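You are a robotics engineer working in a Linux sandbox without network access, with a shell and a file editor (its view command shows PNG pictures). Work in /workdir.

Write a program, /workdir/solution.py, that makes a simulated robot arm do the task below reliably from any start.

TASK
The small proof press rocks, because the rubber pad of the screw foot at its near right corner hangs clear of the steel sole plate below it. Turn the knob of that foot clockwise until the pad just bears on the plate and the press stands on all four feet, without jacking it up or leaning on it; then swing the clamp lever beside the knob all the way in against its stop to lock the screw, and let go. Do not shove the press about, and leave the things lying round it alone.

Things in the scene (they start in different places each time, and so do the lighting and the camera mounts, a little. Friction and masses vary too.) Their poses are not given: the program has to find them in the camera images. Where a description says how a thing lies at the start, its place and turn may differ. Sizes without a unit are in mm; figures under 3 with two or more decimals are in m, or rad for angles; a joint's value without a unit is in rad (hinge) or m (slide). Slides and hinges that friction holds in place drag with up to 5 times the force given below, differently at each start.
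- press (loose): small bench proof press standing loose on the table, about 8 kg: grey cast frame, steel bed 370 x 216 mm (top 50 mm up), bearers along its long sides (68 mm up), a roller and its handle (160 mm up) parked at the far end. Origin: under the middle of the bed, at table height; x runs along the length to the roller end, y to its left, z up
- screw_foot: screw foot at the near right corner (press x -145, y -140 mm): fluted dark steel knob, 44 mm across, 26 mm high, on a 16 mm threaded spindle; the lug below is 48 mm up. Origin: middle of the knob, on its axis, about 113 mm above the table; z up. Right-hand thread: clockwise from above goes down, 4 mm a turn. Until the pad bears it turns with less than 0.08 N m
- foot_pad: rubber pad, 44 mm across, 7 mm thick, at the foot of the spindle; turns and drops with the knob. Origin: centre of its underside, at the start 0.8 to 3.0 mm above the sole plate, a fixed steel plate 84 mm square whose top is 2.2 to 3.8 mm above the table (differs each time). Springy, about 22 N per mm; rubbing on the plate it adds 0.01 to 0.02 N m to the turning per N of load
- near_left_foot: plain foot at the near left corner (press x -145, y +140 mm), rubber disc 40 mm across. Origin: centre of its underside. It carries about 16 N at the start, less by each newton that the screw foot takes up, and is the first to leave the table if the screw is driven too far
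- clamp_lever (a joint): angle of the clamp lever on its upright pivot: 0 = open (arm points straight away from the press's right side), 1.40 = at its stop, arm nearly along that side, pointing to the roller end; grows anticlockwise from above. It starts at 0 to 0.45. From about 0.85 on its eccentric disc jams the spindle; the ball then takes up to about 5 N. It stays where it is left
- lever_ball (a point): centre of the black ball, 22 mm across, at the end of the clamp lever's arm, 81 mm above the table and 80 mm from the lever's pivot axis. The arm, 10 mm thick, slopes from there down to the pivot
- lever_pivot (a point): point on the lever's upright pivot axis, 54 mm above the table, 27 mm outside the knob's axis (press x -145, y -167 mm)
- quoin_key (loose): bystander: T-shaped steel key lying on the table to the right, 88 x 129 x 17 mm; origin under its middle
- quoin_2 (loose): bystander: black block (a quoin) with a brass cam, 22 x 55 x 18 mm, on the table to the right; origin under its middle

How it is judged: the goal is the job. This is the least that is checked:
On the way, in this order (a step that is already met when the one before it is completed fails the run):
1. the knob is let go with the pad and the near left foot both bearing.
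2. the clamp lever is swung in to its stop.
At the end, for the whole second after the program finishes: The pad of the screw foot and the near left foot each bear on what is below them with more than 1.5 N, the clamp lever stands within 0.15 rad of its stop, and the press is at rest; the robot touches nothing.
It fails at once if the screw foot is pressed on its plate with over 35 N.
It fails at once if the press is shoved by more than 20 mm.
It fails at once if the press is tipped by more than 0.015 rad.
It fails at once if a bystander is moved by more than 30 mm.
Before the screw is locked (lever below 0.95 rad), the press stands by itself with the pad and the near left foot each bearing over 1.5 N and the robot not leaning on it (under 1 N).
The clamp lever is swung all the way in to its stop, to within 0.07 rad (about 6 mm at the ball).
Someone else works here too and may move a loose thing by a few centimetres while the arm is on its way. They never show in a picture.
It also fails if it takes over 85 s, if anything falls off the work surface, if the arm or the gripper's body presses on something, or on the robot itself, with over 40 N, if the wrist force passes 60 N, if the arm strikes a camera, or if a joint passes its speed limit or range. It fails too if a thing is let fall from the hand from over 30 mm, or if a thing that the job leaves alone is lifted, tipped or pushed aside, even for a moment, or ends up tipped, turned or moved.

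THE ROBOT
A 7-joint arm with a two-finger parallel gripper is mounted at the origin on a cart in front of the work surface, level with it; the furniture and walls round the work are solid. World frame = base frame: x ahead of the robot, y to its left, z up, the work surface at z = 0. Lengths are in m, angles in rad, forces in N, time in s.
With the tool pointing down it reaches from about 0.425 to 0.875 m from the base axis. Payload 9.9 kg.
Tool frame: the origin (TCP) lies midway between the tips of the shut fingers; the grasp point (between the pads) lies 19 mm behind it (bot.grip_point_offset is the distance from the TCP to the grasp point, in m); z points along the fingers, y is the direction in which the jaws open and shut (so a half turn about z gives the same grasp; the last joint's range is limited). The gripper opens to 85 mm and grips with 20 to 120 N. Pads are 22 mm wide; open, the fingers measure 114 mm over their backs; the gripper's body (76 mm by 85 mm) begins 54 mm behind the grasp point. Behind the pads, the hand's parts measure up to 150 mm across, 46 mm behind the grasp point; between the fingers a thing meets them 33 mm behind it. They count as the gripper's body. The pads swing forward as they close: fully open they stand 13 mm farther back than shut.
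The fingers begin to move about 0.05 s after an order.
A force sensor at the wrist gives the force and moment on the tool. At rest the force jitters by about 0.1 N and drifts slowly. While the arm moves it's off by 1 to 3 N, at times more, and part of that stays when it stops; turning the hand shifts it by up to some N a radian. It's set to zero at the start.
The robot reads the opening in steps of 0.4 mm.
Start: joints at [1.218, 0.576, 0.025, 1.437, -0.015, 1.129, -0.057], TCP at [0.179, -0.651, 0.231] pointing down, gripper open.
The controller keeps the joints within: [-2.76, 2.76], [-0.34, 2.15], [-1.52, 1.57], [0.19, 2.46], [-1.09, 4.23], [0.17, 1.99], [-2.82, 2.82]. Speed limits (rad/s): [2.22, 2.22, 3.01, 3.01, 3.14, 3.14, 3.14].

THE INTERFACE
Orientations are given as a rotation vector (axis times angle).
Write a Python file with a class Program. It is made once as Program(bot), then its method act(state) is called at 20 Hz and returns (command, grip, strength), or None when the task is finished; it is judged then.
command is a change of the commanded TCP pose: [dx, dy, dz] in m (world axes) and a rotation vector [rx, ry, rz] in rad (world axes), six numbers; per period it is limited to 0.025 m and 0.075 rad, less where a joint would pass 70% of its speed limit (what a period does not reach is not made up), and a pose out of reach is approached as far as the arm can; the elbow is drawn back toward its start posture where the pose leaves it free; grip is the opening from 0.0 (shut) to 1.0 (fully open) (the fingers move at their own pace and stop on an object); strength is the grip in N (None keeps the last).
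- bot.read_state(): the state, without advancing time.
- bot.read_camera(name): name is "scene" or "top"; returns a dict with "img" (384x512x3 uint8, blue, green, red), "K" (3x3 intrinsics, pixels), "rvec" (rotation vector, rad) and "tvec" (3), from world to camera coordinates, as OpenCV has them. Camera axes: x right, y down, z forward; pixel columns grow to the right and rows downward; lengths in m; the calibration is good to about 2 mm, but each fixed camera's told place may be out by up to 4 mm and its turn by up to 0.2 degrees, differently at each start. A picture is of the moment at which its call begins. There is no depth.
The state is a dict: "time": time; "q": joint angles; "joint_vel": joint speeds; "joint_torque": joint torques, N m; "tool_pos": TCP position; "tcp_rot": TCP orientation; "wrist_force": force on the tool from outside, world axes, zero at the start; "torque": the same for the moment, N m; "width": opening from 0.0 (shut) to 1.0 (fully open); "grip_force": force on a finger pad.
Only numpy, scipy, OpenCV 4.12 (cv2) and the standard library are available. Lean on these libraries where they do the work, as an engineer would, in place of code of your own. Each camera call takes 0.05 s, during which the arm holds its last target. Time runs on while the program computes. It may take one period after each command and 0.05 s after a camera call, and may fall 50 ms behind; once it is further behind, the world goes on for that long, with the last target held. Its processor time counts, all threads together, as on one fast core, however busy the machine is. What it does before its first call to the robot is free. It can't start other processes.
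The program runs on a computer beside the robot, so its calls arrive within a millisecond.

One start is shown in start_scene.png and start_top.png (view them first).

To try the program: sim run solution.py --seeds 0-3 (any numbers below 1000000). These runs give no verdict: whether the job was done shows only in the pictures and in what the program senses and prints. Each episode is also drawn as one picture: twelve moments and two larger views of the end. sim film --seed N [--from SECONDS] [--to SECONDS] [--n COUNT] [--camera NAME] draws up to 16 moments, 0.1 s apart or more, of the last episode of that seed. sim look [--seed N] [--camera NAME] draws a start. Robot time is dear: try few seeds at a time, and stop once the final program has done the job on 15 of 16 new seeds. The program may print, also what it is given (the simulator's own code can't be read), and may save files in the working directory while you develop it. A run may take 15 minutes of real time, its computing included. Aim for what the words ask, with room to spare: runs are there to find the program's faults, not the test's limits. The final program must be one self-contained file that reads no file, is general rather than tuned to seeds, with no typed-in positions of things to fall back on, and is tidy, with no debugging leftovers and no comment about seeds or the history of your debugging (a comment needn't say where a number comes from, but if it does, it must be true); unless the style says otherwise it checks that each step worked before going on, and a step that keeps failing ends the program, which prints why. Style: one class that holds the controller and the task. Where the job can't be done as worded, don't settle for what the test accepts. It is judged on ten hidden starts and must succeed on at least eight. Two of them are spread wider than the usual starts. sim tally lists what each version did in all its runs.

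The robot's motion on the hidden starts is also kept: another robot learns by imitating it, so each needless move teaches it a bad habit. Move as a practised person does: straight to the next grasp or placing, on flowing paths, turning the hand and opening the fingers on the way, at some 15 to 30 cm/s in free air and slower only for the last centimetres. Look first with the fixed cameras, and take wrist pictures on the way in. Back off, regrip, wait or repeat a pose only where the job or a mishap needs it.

View /workdir/start_scene.png

View /workdir/start_top.png

```bash
cd /workdir; ls -la; sim --help; sim run --help; sim look --help; sim film --help; nproc; python3 -V
```

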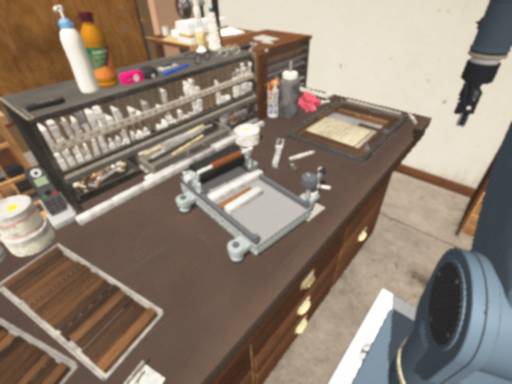

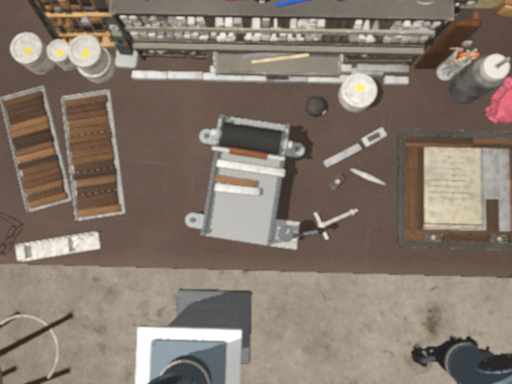

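```text
total 612
drwxr-xr-x  3 agent agent   4096 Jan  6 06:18 .
drwxr-xr-x 23 root  root    4096 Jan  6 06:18 ..
drwxr-xr-x  2 agent agent   4096 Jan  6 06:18 pics
-rw-r--r--  1 agent agent 306261 Jan  1  1970 start_scene.png
-rw-r--r--  1 agent agent 304321 Jan  1  1970 start_top.png
usage: sim [-h] {run,look,film,tally} ...

positional arguments:
  {run,look,film,tally}

options:
  -h, --help            show this help message and exit
usage: sim run [-h] [--seeds SEEDS] [--film] program

positional arguments:
  program

options:
  -h, --help     show this help message and exit
  --seeds SEEDS
  --film
usage: sim look [-h] [--seed SEED] [--camera CAMERA]

options:
  -h, --help       show this help message and exit
  --seed SEED
  --camera CAMERA
usage: sim film [-h] [--seed SEED] [--from START] [--to STOP] [--n N]
                [--camera CAMERA]

options:
  -h, --help       show this help message and exit
  --seed SEED
  --from START
  --to STOP
  --n N
  --camera CAMERA
4
Python 3.13.15
```

```bash
cd /workdir; mkdir -p dev; cat > dev/grab.py <<'E'
import numpy as np, pickle, time, os
class Program:
    def __init__(s,bot):
        s.bot=bot
    def act(s,st):
        d={n:s.bot.read_camera(n) for n in ('scene','top')}
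        d['st']=st
        k=len([f for f in os.listdir('/workdir/dev') if f.startswith('cap')])
        pickle.dump(d,open(f'/workdir/dev/cap{k}.pkl','wb'))
        if k==0:
            print(st,[a for a in dir(s.bot) if a[0]!='_'], s.bot.grip_point_offset)
            for n in ('scene','top'): print({a:b for a,b in d[n].items() if a!='img'})
        return None
E
time sim run dev/grab.py --seeds 0-11; ls dev pics; sim tally
```

```text
seed 0: ran (1.4 s)
  peaks (forces smoothed over 0.04 s; joint_speed as a share of its limit): {'wrist_N': 0.04, 'joint_speed': 0.0}
seed 1: ran (1.4 s)
  peaks (forces smoothed over 0.04 s; joint_speed as a share of its limit): {'wrist_N': 0.04, 'joint_speed': 0.0}
seed 2: ran (1.4 s)
  peaks (forces smoothed over 0.04 s; joint_speed as a share of its limit): {'wrist_N': 0.04, 'joint_speed': 0.0}
seed 3: ran (1.4 s)
  peaks (forces smoothed over 0.04 s; joint_speed as a share of its limit): {'wrist_N': 0.04, 'joint_speed': 0.0}
  printed:
    {'time': 0.0, 'q': array([ 1.21820535,  0.57652811,  0.02483385,  1.4379189 , -0.0149846 ,
            1.12899648, -0.05649454]), 'joint_vel': array([ 2.29096574e-04,  1.27671310e-03, -4.91308650e-04, -1.27107421e-03,
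           -3.53731072e-05, -1.27320601e-03, -3.03241330e-05]), 'joint_torque': array([-1.73330940e-04, -7.65720070e+01,  2.24935979e+00, -2.86043454e+01,
            1.65622106e-02,  1.84079786e-02,  9.17089928e-03]), 'tool_pos': array([ 0.17914149, -0.65031945,  0.23044128]), 'tcp_rot': array([-3.11163074e+00, -4.20811732e-01,  4.98489596e-04]), 'wrist_force': array([0., 0., 0.]), 'torque': array([-0.00146493, -0.00203652, -0.00311419]), 'grip_force': 0.0, 'width': 0.9990983606557376} ['MotionError', 'grip_point_offset', 'read_camera', 'read_state'] 0.0187
    {'K': array([[287.30376052,   0.        , 260.18457348],
           [  0.        , 287.30376052, 189.82725659],
           [  0.        ,   0.        ,   1.        ]]), 'rvec': array([ 0.89419478, -2.40149895,  1.23287251]), 'tvec': array([0.28150847, 0.3711988 , 0.50263345])}
    {'K': array([[459.28545714,   0.        , 251.0917852 ],
           [  0.        , 459.28545714, 198.59803434],
           [  0.        ,   0.        ,   1.        ]]), 'rvec': array([ 2.17120313, -2.19901979,  0.06917979]), 'tvec': array([-0.18569153,  0.53194144,  1.38971325])}
seed 4: ran (1.4 s)
  peaks (forces smoothed over 0.04 s; joint_speed as a share of its limit): {'wrist_N': 0.04, 'joint_speed': 0.0}
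seed 5: ran (1.4 s)
  peaks (forces smoothed over 0.04 s; joint_speed as a share of its limit): {'wrist_N': 0.04, 'joint_speed': 0.0}
seed 6: ran (1.4 s)
  peaks (forces smoothed over 0.04 s; joint_speed as a share of its limit): {'wrist_N': 0.04, 'joint_speed': 0.0}
seed 7: ran (1.4 s)
  peaks (forces smoothed over 0.04 s; joint_speed as a share of its limit): {'wrist_N': 0.04, 'joint_speed': 0.0}
seed 8: ran (1.4 s)
  peaks (forces smoothed over 0.04 s; joint_speed as a share of its limit): {'wrist_N': 0.04, 'joint_speed': 0.0}
seed 9: ran (1.4 s)
  peaks (forces smoothed over 0.04 s; joint_speed as a share of its limit): {'wrist_N': 0.04, 'joint_speed': 0.0}
seed 10: ran (1.4 s)
  peaks (forces smoothed over 0.04 s; joint_speed as a share of its limit): {'wrist_N': 0.04, 'joint_speed': 0.0}
seed 11: ran (1.4 s)
  peaks (forces smoothed over 0.04 s; joint_speed as a share of its limit): {'wrist_N': 0.04, 'joint_speed': 0.0}
12 run
dev:
cap0.pkl
cap1.pkl
cap10.pkl
cap11.pkl
cap2.pkl
cap3.pkl
cap4.pkl
cap5.pkl
cap6.pkl
cap7.pkl
cap8.pkl
cap9.pkl
grab.py

pics:
version 1, dev/grab.py: 12 runs, on seeds 0-11; peak wrist force 0 N, highest fall 0 mm, largest shift of a thing to be left alone 0 mm
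The program as it stands hasn't run.

real	0m35.489s
user	0m0.029s
sys	0m0.012s
```

```bash
cd /workdir/dev; cat > v.py <<'E'
import pickle,cv2,numpy as np
D=[pickle.load(open(f'cap{k}.pkl','rb')) for k in range(12)]
for n in ('top','scene'):
    ims=[d[n]['img'] for d in D]
    cv2.imwrite(f'm_{n}.png',np.vstack([np.hstack(ims[i*4:i*4+4]) for i in range(3)]))
for d in D:
    for n in ('top','scene'):
        R=cv2.Rodrigues(d[n]['rvec'])[0]; print(n,np.round(-R.T@d[n]['tvec'],3),np.round(d[n]['K'][[0,0,1],[0,2,2]],1),end=' ')
    print(np.round(d['st']['tool_pos'],3))
a=cv2.imread('../start_scene.png')[120:280,160:360]; b=cv2.imread('../start_top.png')[105:265,170:370]
cv2.imwrite('z.png',cv2.resize(np.hstack([a,b]),None,fx=5,fy=5,interpolation=cv2.INTER_CUBIC))
E
python3 v.py
```

View /workdir/dev/m_top.png

View /workdir/dev/m_scene.png

View /workdir/dev/z.png

```text
top [ 0.435 -0.198  1.422] [459.3 251.1 198.6] scene [0.102 0.333 0.59 ] [287.3 260.2 189.8] [ 0.179 -0.65   0.23 ]
top [ 0.419 -0.197  1.426] [459.3 251.1 198.6] scene [0.093 0.321 0.586] [287.3 260.2 189.8] [ 0.179 -0.65   0.23 ]
top [ 0.432 -0.179  1.402] [459.3 251.1 198.6] scene [0.097 0.323 0.576] [287.3 260.2 189.8] [ 0.179 -0.65   0.23 ]
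top [ 0.435 -0.19   1.4  ] [459.3 251.1 198.6] scene [0.112 0.341 0.58 ] [287.3 260.2 189.8] [ 0.179 -0.65   0.23 ]
top [ 0.437 -0.192  1.397] [459.3 251.1 198.6] scene [0.108 0.344 0.6  ] [287.3 260.2 189.8] [ 0.179 -0.65   0.23 ]
top [ 0.419 -0.211  1.426] [459.3 251.1 198.6] scene [0.114 0.35  0.601] [287.3 260.2 189.8] [ 0.179 -0.65   0.23 ]
top [ 0.41  -0.191  1.426] [459.3 251.1 198.6] scene [0.103 0.35  0.578] [287.3 260.2 189.8] [ 0.179 -0.65   0.23 ]
top [ 0.437 -0.181  1.396] [459.3 251.1 198.6] scene [0.083 0.328 0.574] [287.3 260.2 189.8] [ 0.179 -0.65   0.23 ]
top [ 0.423 -0.194  1.429] [459.3 251.1 198.6] scene [0.084 0.343 0.575] [287.3 260.2 189.8] [ 0.179 -0.65   0.23 ]
top [ 0.407 -0.197  1.422] [459.3 251.1 198.6] scene [0.095 0.354 0.577] [287.3 260.2 189.8] [ 0.179 -0.65   0.23 ]
top [ 0.409 -0.184  1.416] [459.3 251.1 198.6] scene [0.081 0.342 0.597] [287.3 260.2 189.8] [ 0.179 -0.65   0.23 ]
top [ 0.412 -0.193  1.397] [459.3 251.1 198.6] scene [0.084 0.347 0.598] [287.3 260.2 189.8] [ 0.179 -0.65   0.23 ]
```

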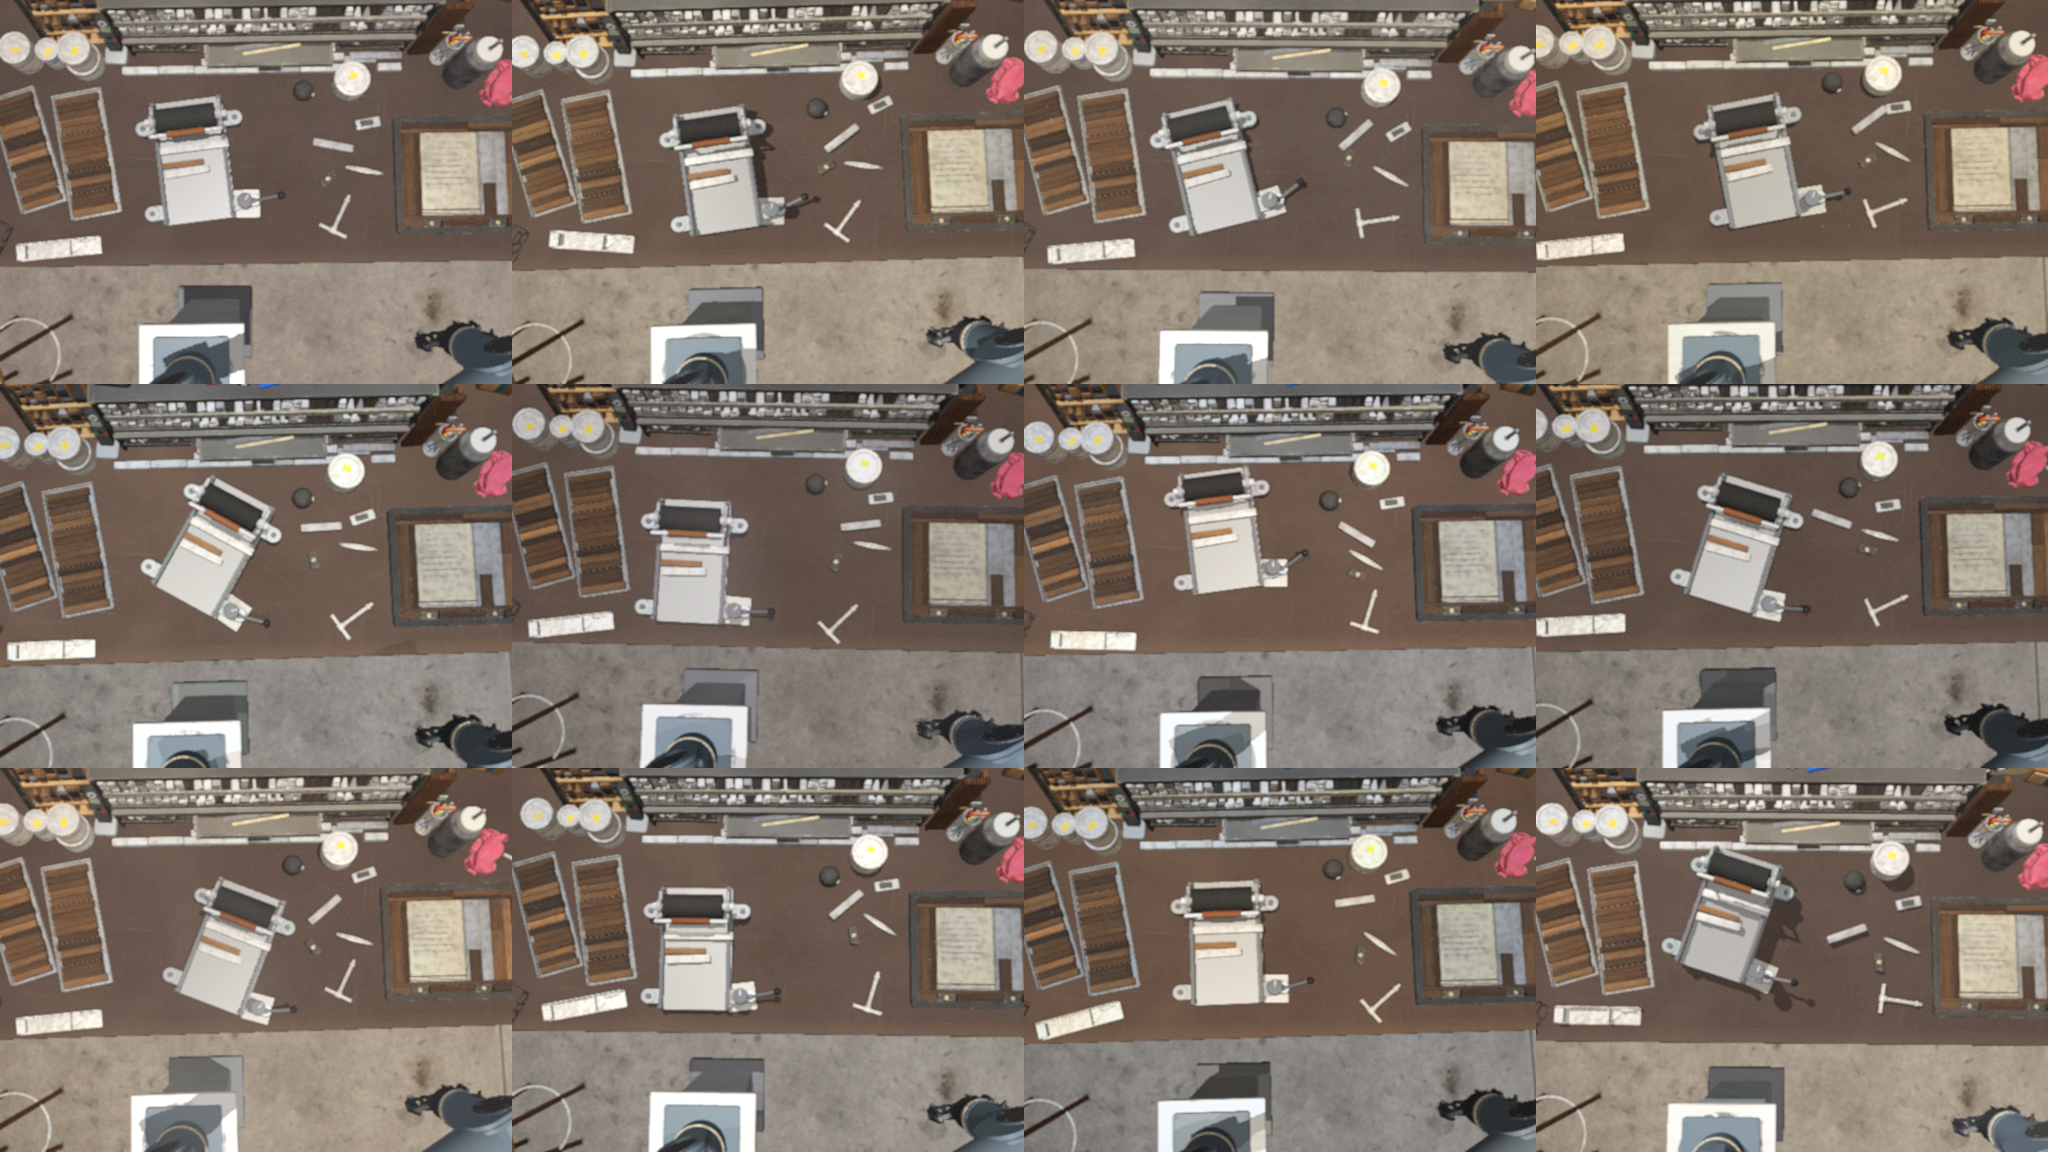

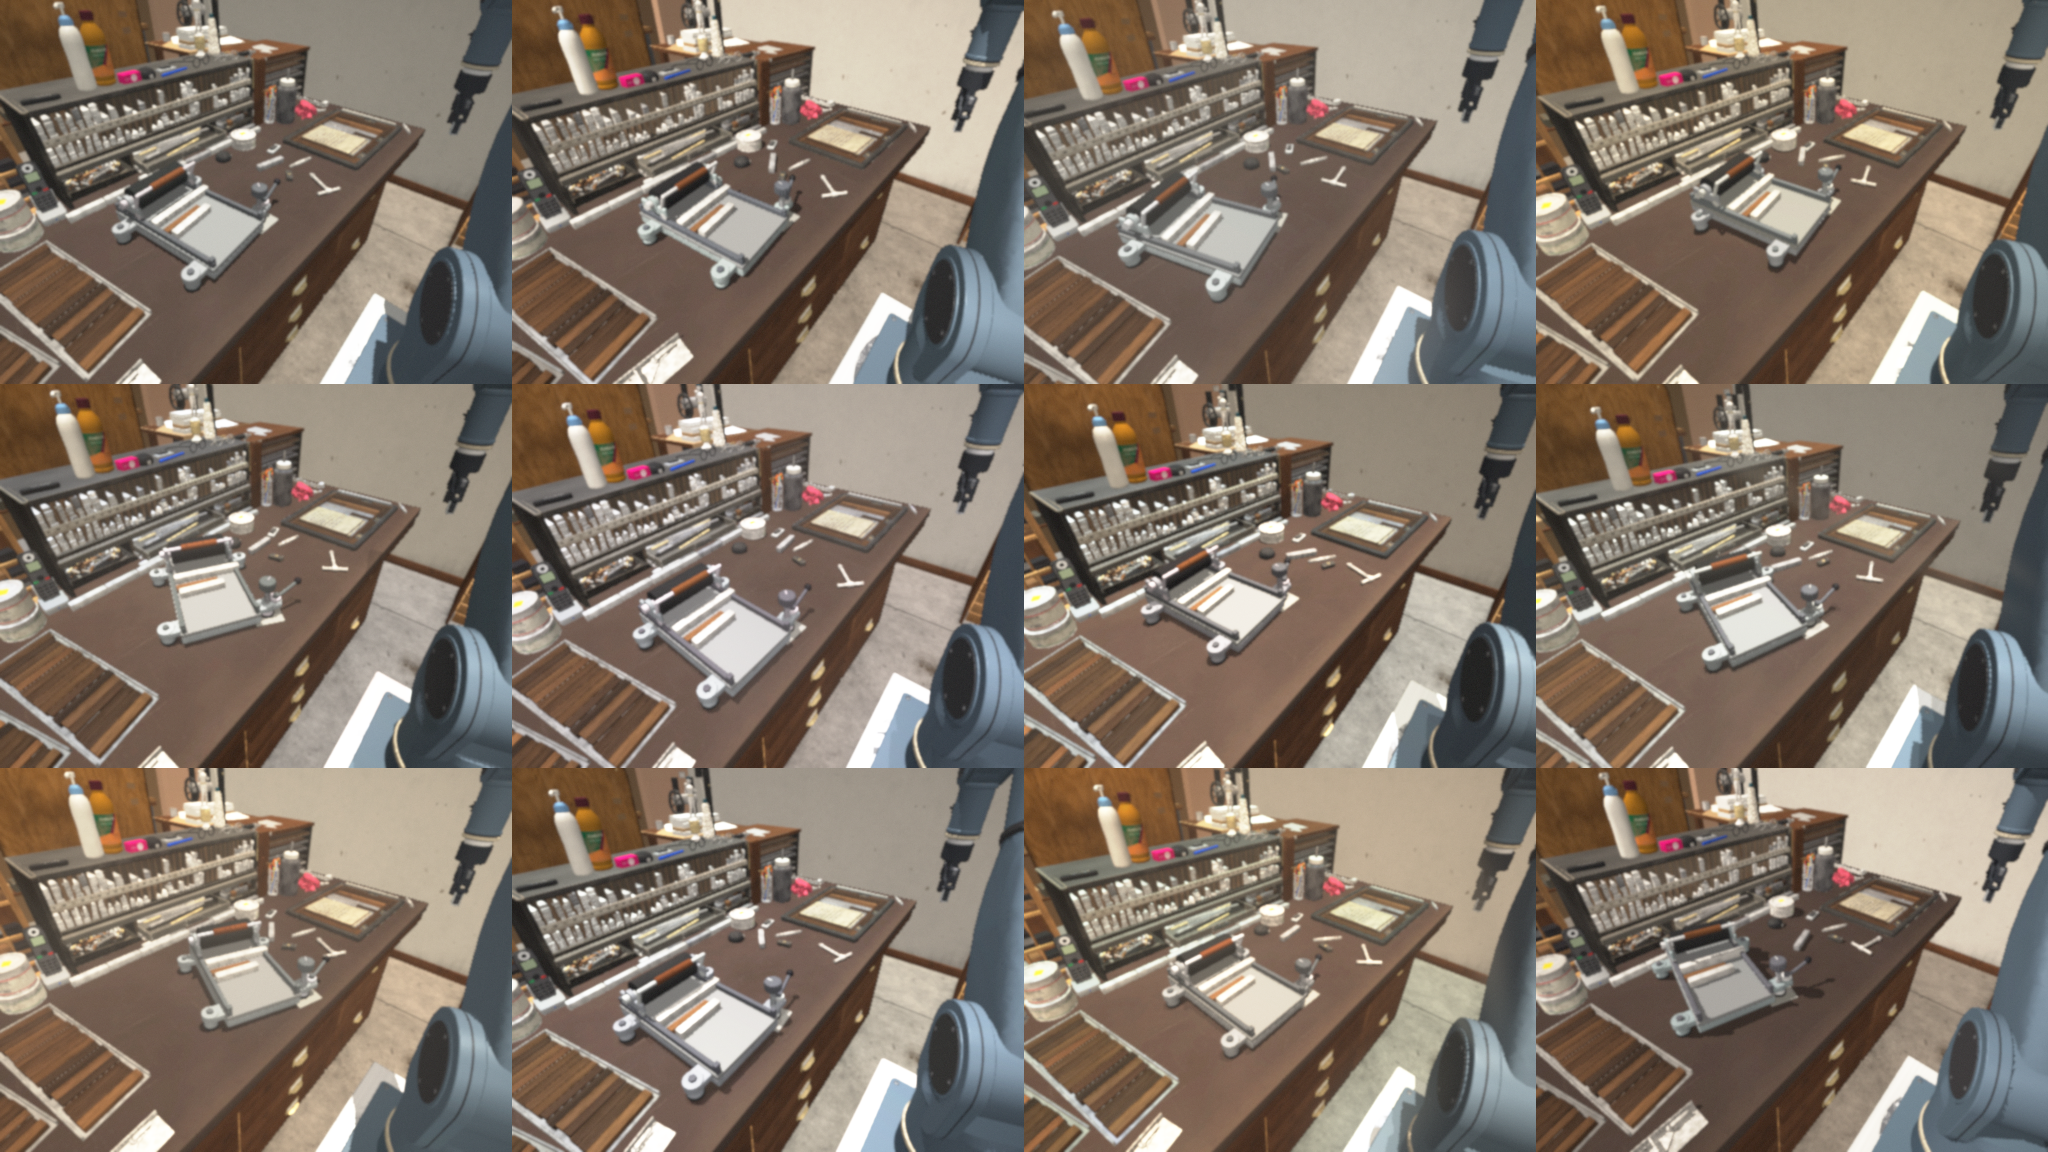

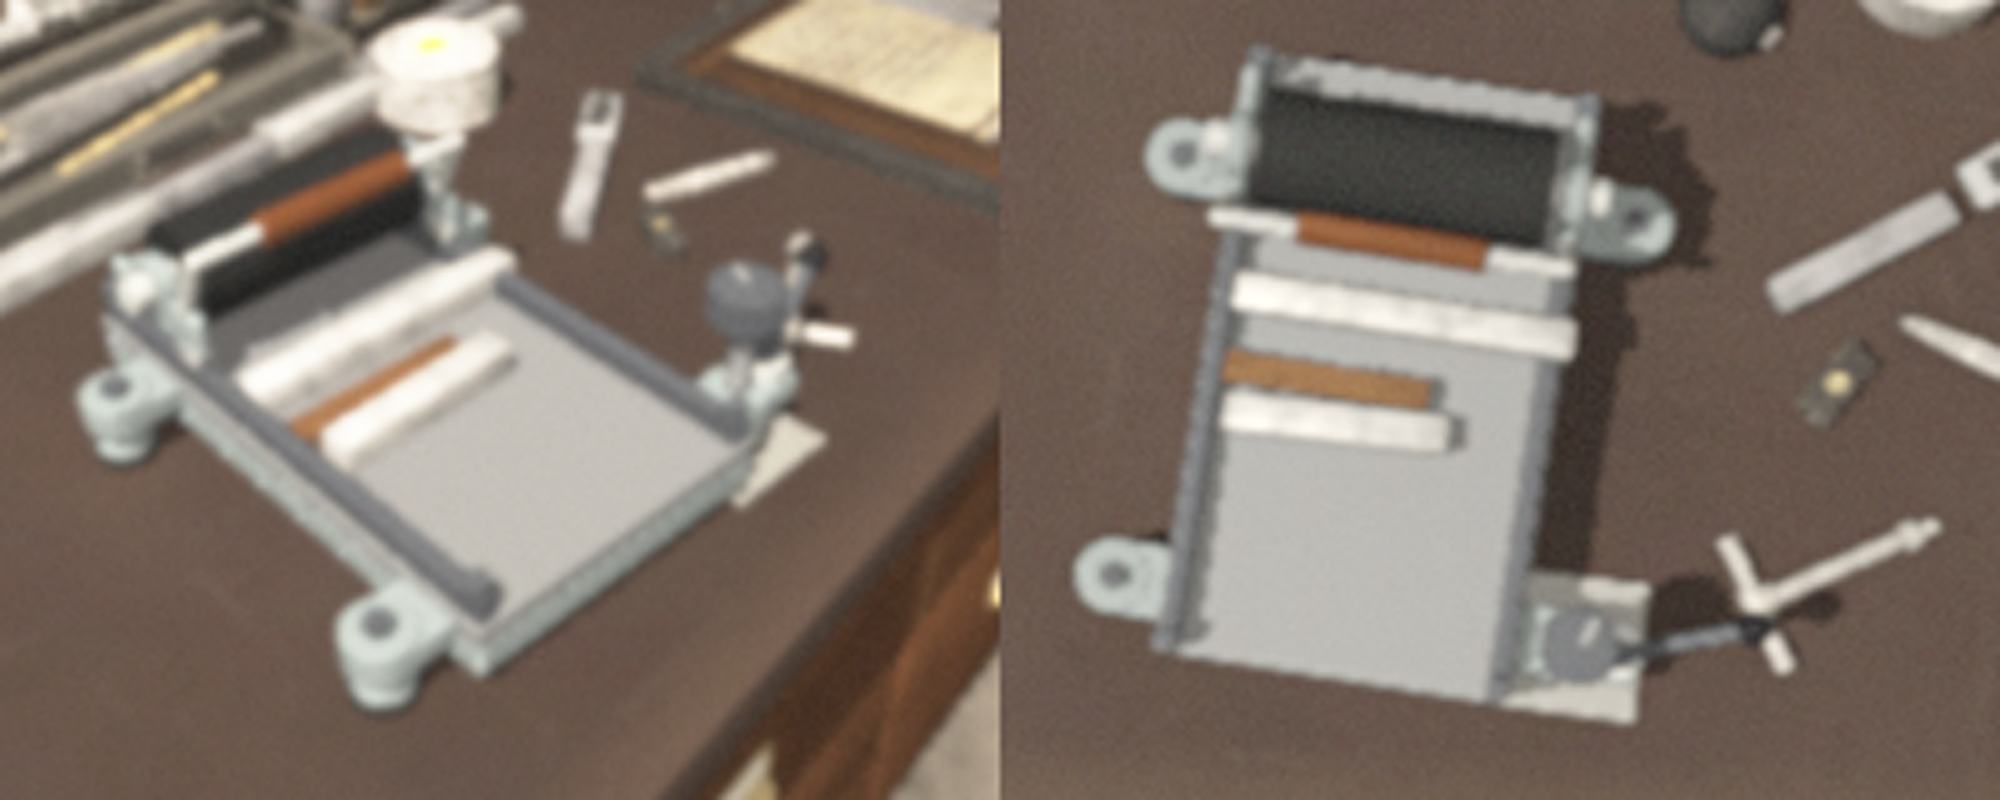

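```bash
cd /workdir/dev; cat > geo.py <<'E'
import pickle,cv2,numpy as np
from scipy.optimize import least_squares
D=[pickle.load(open(f'cap{k}.pkl','rb')) for k in range(12)]
def proj(c,P):
    R=cv2.Rodrigues(c['rvec'])[0]; q=(P@R.T+c['tvec'])@c['K'].T; return q[...,:2]/q[...,2:]
def W(p,P):
    c,s=np.cos(p[2]),np.sin(p[2]); return P@np.array([[c,s,0],[-s,c,0],[0,0,1]])+[p[0],p[1],0]
def ortho(c,p,z,res=0.001,ex=.25,ey=.28,ip=cv2.INTER_CUBIC):
    X,Y=np.meshgrid(np.arange(ex,-ex-1e-6,-res),np.arange(ey,-ey-1e-6,-res),indexing='ij')
    uv=proj(c,W(p,np.dstack([X,Y,X*0+z]))).astype('f4'); return cv2.remap(c['img'],uv[...,0],uv[...,1],ip)
if __name__=='__main__':
  res=.005
  poses=[]
  for d in D:
    o=ortho(d['top'],(0.62,-0.05,0),.05,res,.4,.5,cv2.INTER_LINEAR).astype('f4')
    f=o[...,0]
    best=(-1,)
    for a in np.arange(-.9,.9,.03):
        X,Y=np.meshgrid(np.arange(.22,-.2201,-res),np.arange(.22,-.2201,-res),indexing='ij')
        x=X*np.cos(a)+Y*np.sin(a); y=-X*np.sin(a)+Y*np.cos(a)
        T=((abs(x)<.185)&(abs(y)<.108))*1.
        T[(x>.095)&(x<.165)&(abs(y)<.09)]=0
        for cx,cy in((-.145,.14),(.145,.14),(.145,-.14),(-.145,-.14)): T[np.hypot(x-cx,y-cy)<.025]=1
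        r=cv2.matchTemplate(f,T.astype('f4'),cv2.TM_CCOEFF_NORMED); _,m,_,l=cv2.minMaxLoc(r)
        if m>best[0]: best=(m,1.02-(l[1]+44)*res,.45-(l[0]+44)*res,a)
    print(np.round(best,3)); poses.append(np.array(best[1:]))
  # align to mean
  for it in range(3):
    mean=np.mean([ortho(d['top'],p,.05,.002)[...,0].astype('f4') for d,p in zip(D,poses)],0)
    for i,d in enumerate(D):
        def r(p):
            o=ortho(d['top'],p,.05,.002)[...,0].astype('f4')[20:-20,50:-50].ravel(); m=mean[20:-20,50:-50].ravel()
            return (o-o.mean())/o.std()-(m-m.mean())/m.std()
        def J(p): return np.stack([(r(p+e)-r(p-e))/2/e.sum() for e in np.diag([.001,.001,.005])],1)
        poses[i]=least_squares(r,poses[i],J,max_nfev=10).x
  np.save('poses.npy',poses); print(np.round(poses,3))
  mean=np.mean([ortho(d['top'],p,.05,.0005) for d,p in zip(D,poses)],0).astype('u1')
  for v in range(-250,251,50):
    cv2.line(mean,(0,500-2*v),(1121,500-2*v),(0,255,0),1);cv2.line(mean,(560-2*v,0),(560-2*v,1001),(0,255,0),1)
  cv2.imwrite('mean.png',mean)
  ims=[ortho(d['top'],p,.05,.001) for d,p in zip(D,poses)]
  cv2.imwrite('o.png',np.vstack([np.hstack(ims[i*4:i*4+4]) for i in range(3)]))
E
python3 geo.py
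```

View /workdir/dev/mean.png

View /workdir/dev/o.png

```text
[ 0.761  0.645 -0.02   0.15 ]
[ 0.782  0.62  -0.055  0.12 ]
[0.76  0.645 0.01  0.27 ]
[ 0.784  0.63  -0.11   0.18 ]
[ 0.766  0.665 -0.095 -0.48 ]
[0.755 0.585 0.01  0.   ]
[ 0.715  0.69  -0.04   0.18 ]
[ 0.763  0.64  -0.075 -0.27 ]
[ 0.775  0.59  -0.155 -0.36 ]
[0.724 0.59  0.025 0.06 ]
[ 0.76   0.62  -0.055  0.06 ]
[ 0.614  0.685 -0.01  -0.33 ]
[[ 0.645 -0.019  0.146]
 [ 0.62  -0.06   0.154]
 [ 0.643  0.007  0.279]
 [ 0.629 -0.109  0.199]
 [ 0.663 -0.094 -0.488]
 [ 0.586  0.015  0.014]
 [ 0.702 -0.036  0.141]
 [ 0.639 -0.075 -0.277]
 [ 0.59  -0.156 -0.359]
 [ 0.589  0.027  0.041]
 [ 0.617 -0.058  0.049]
 [ 0.707 -0.017 -0.265]]
```

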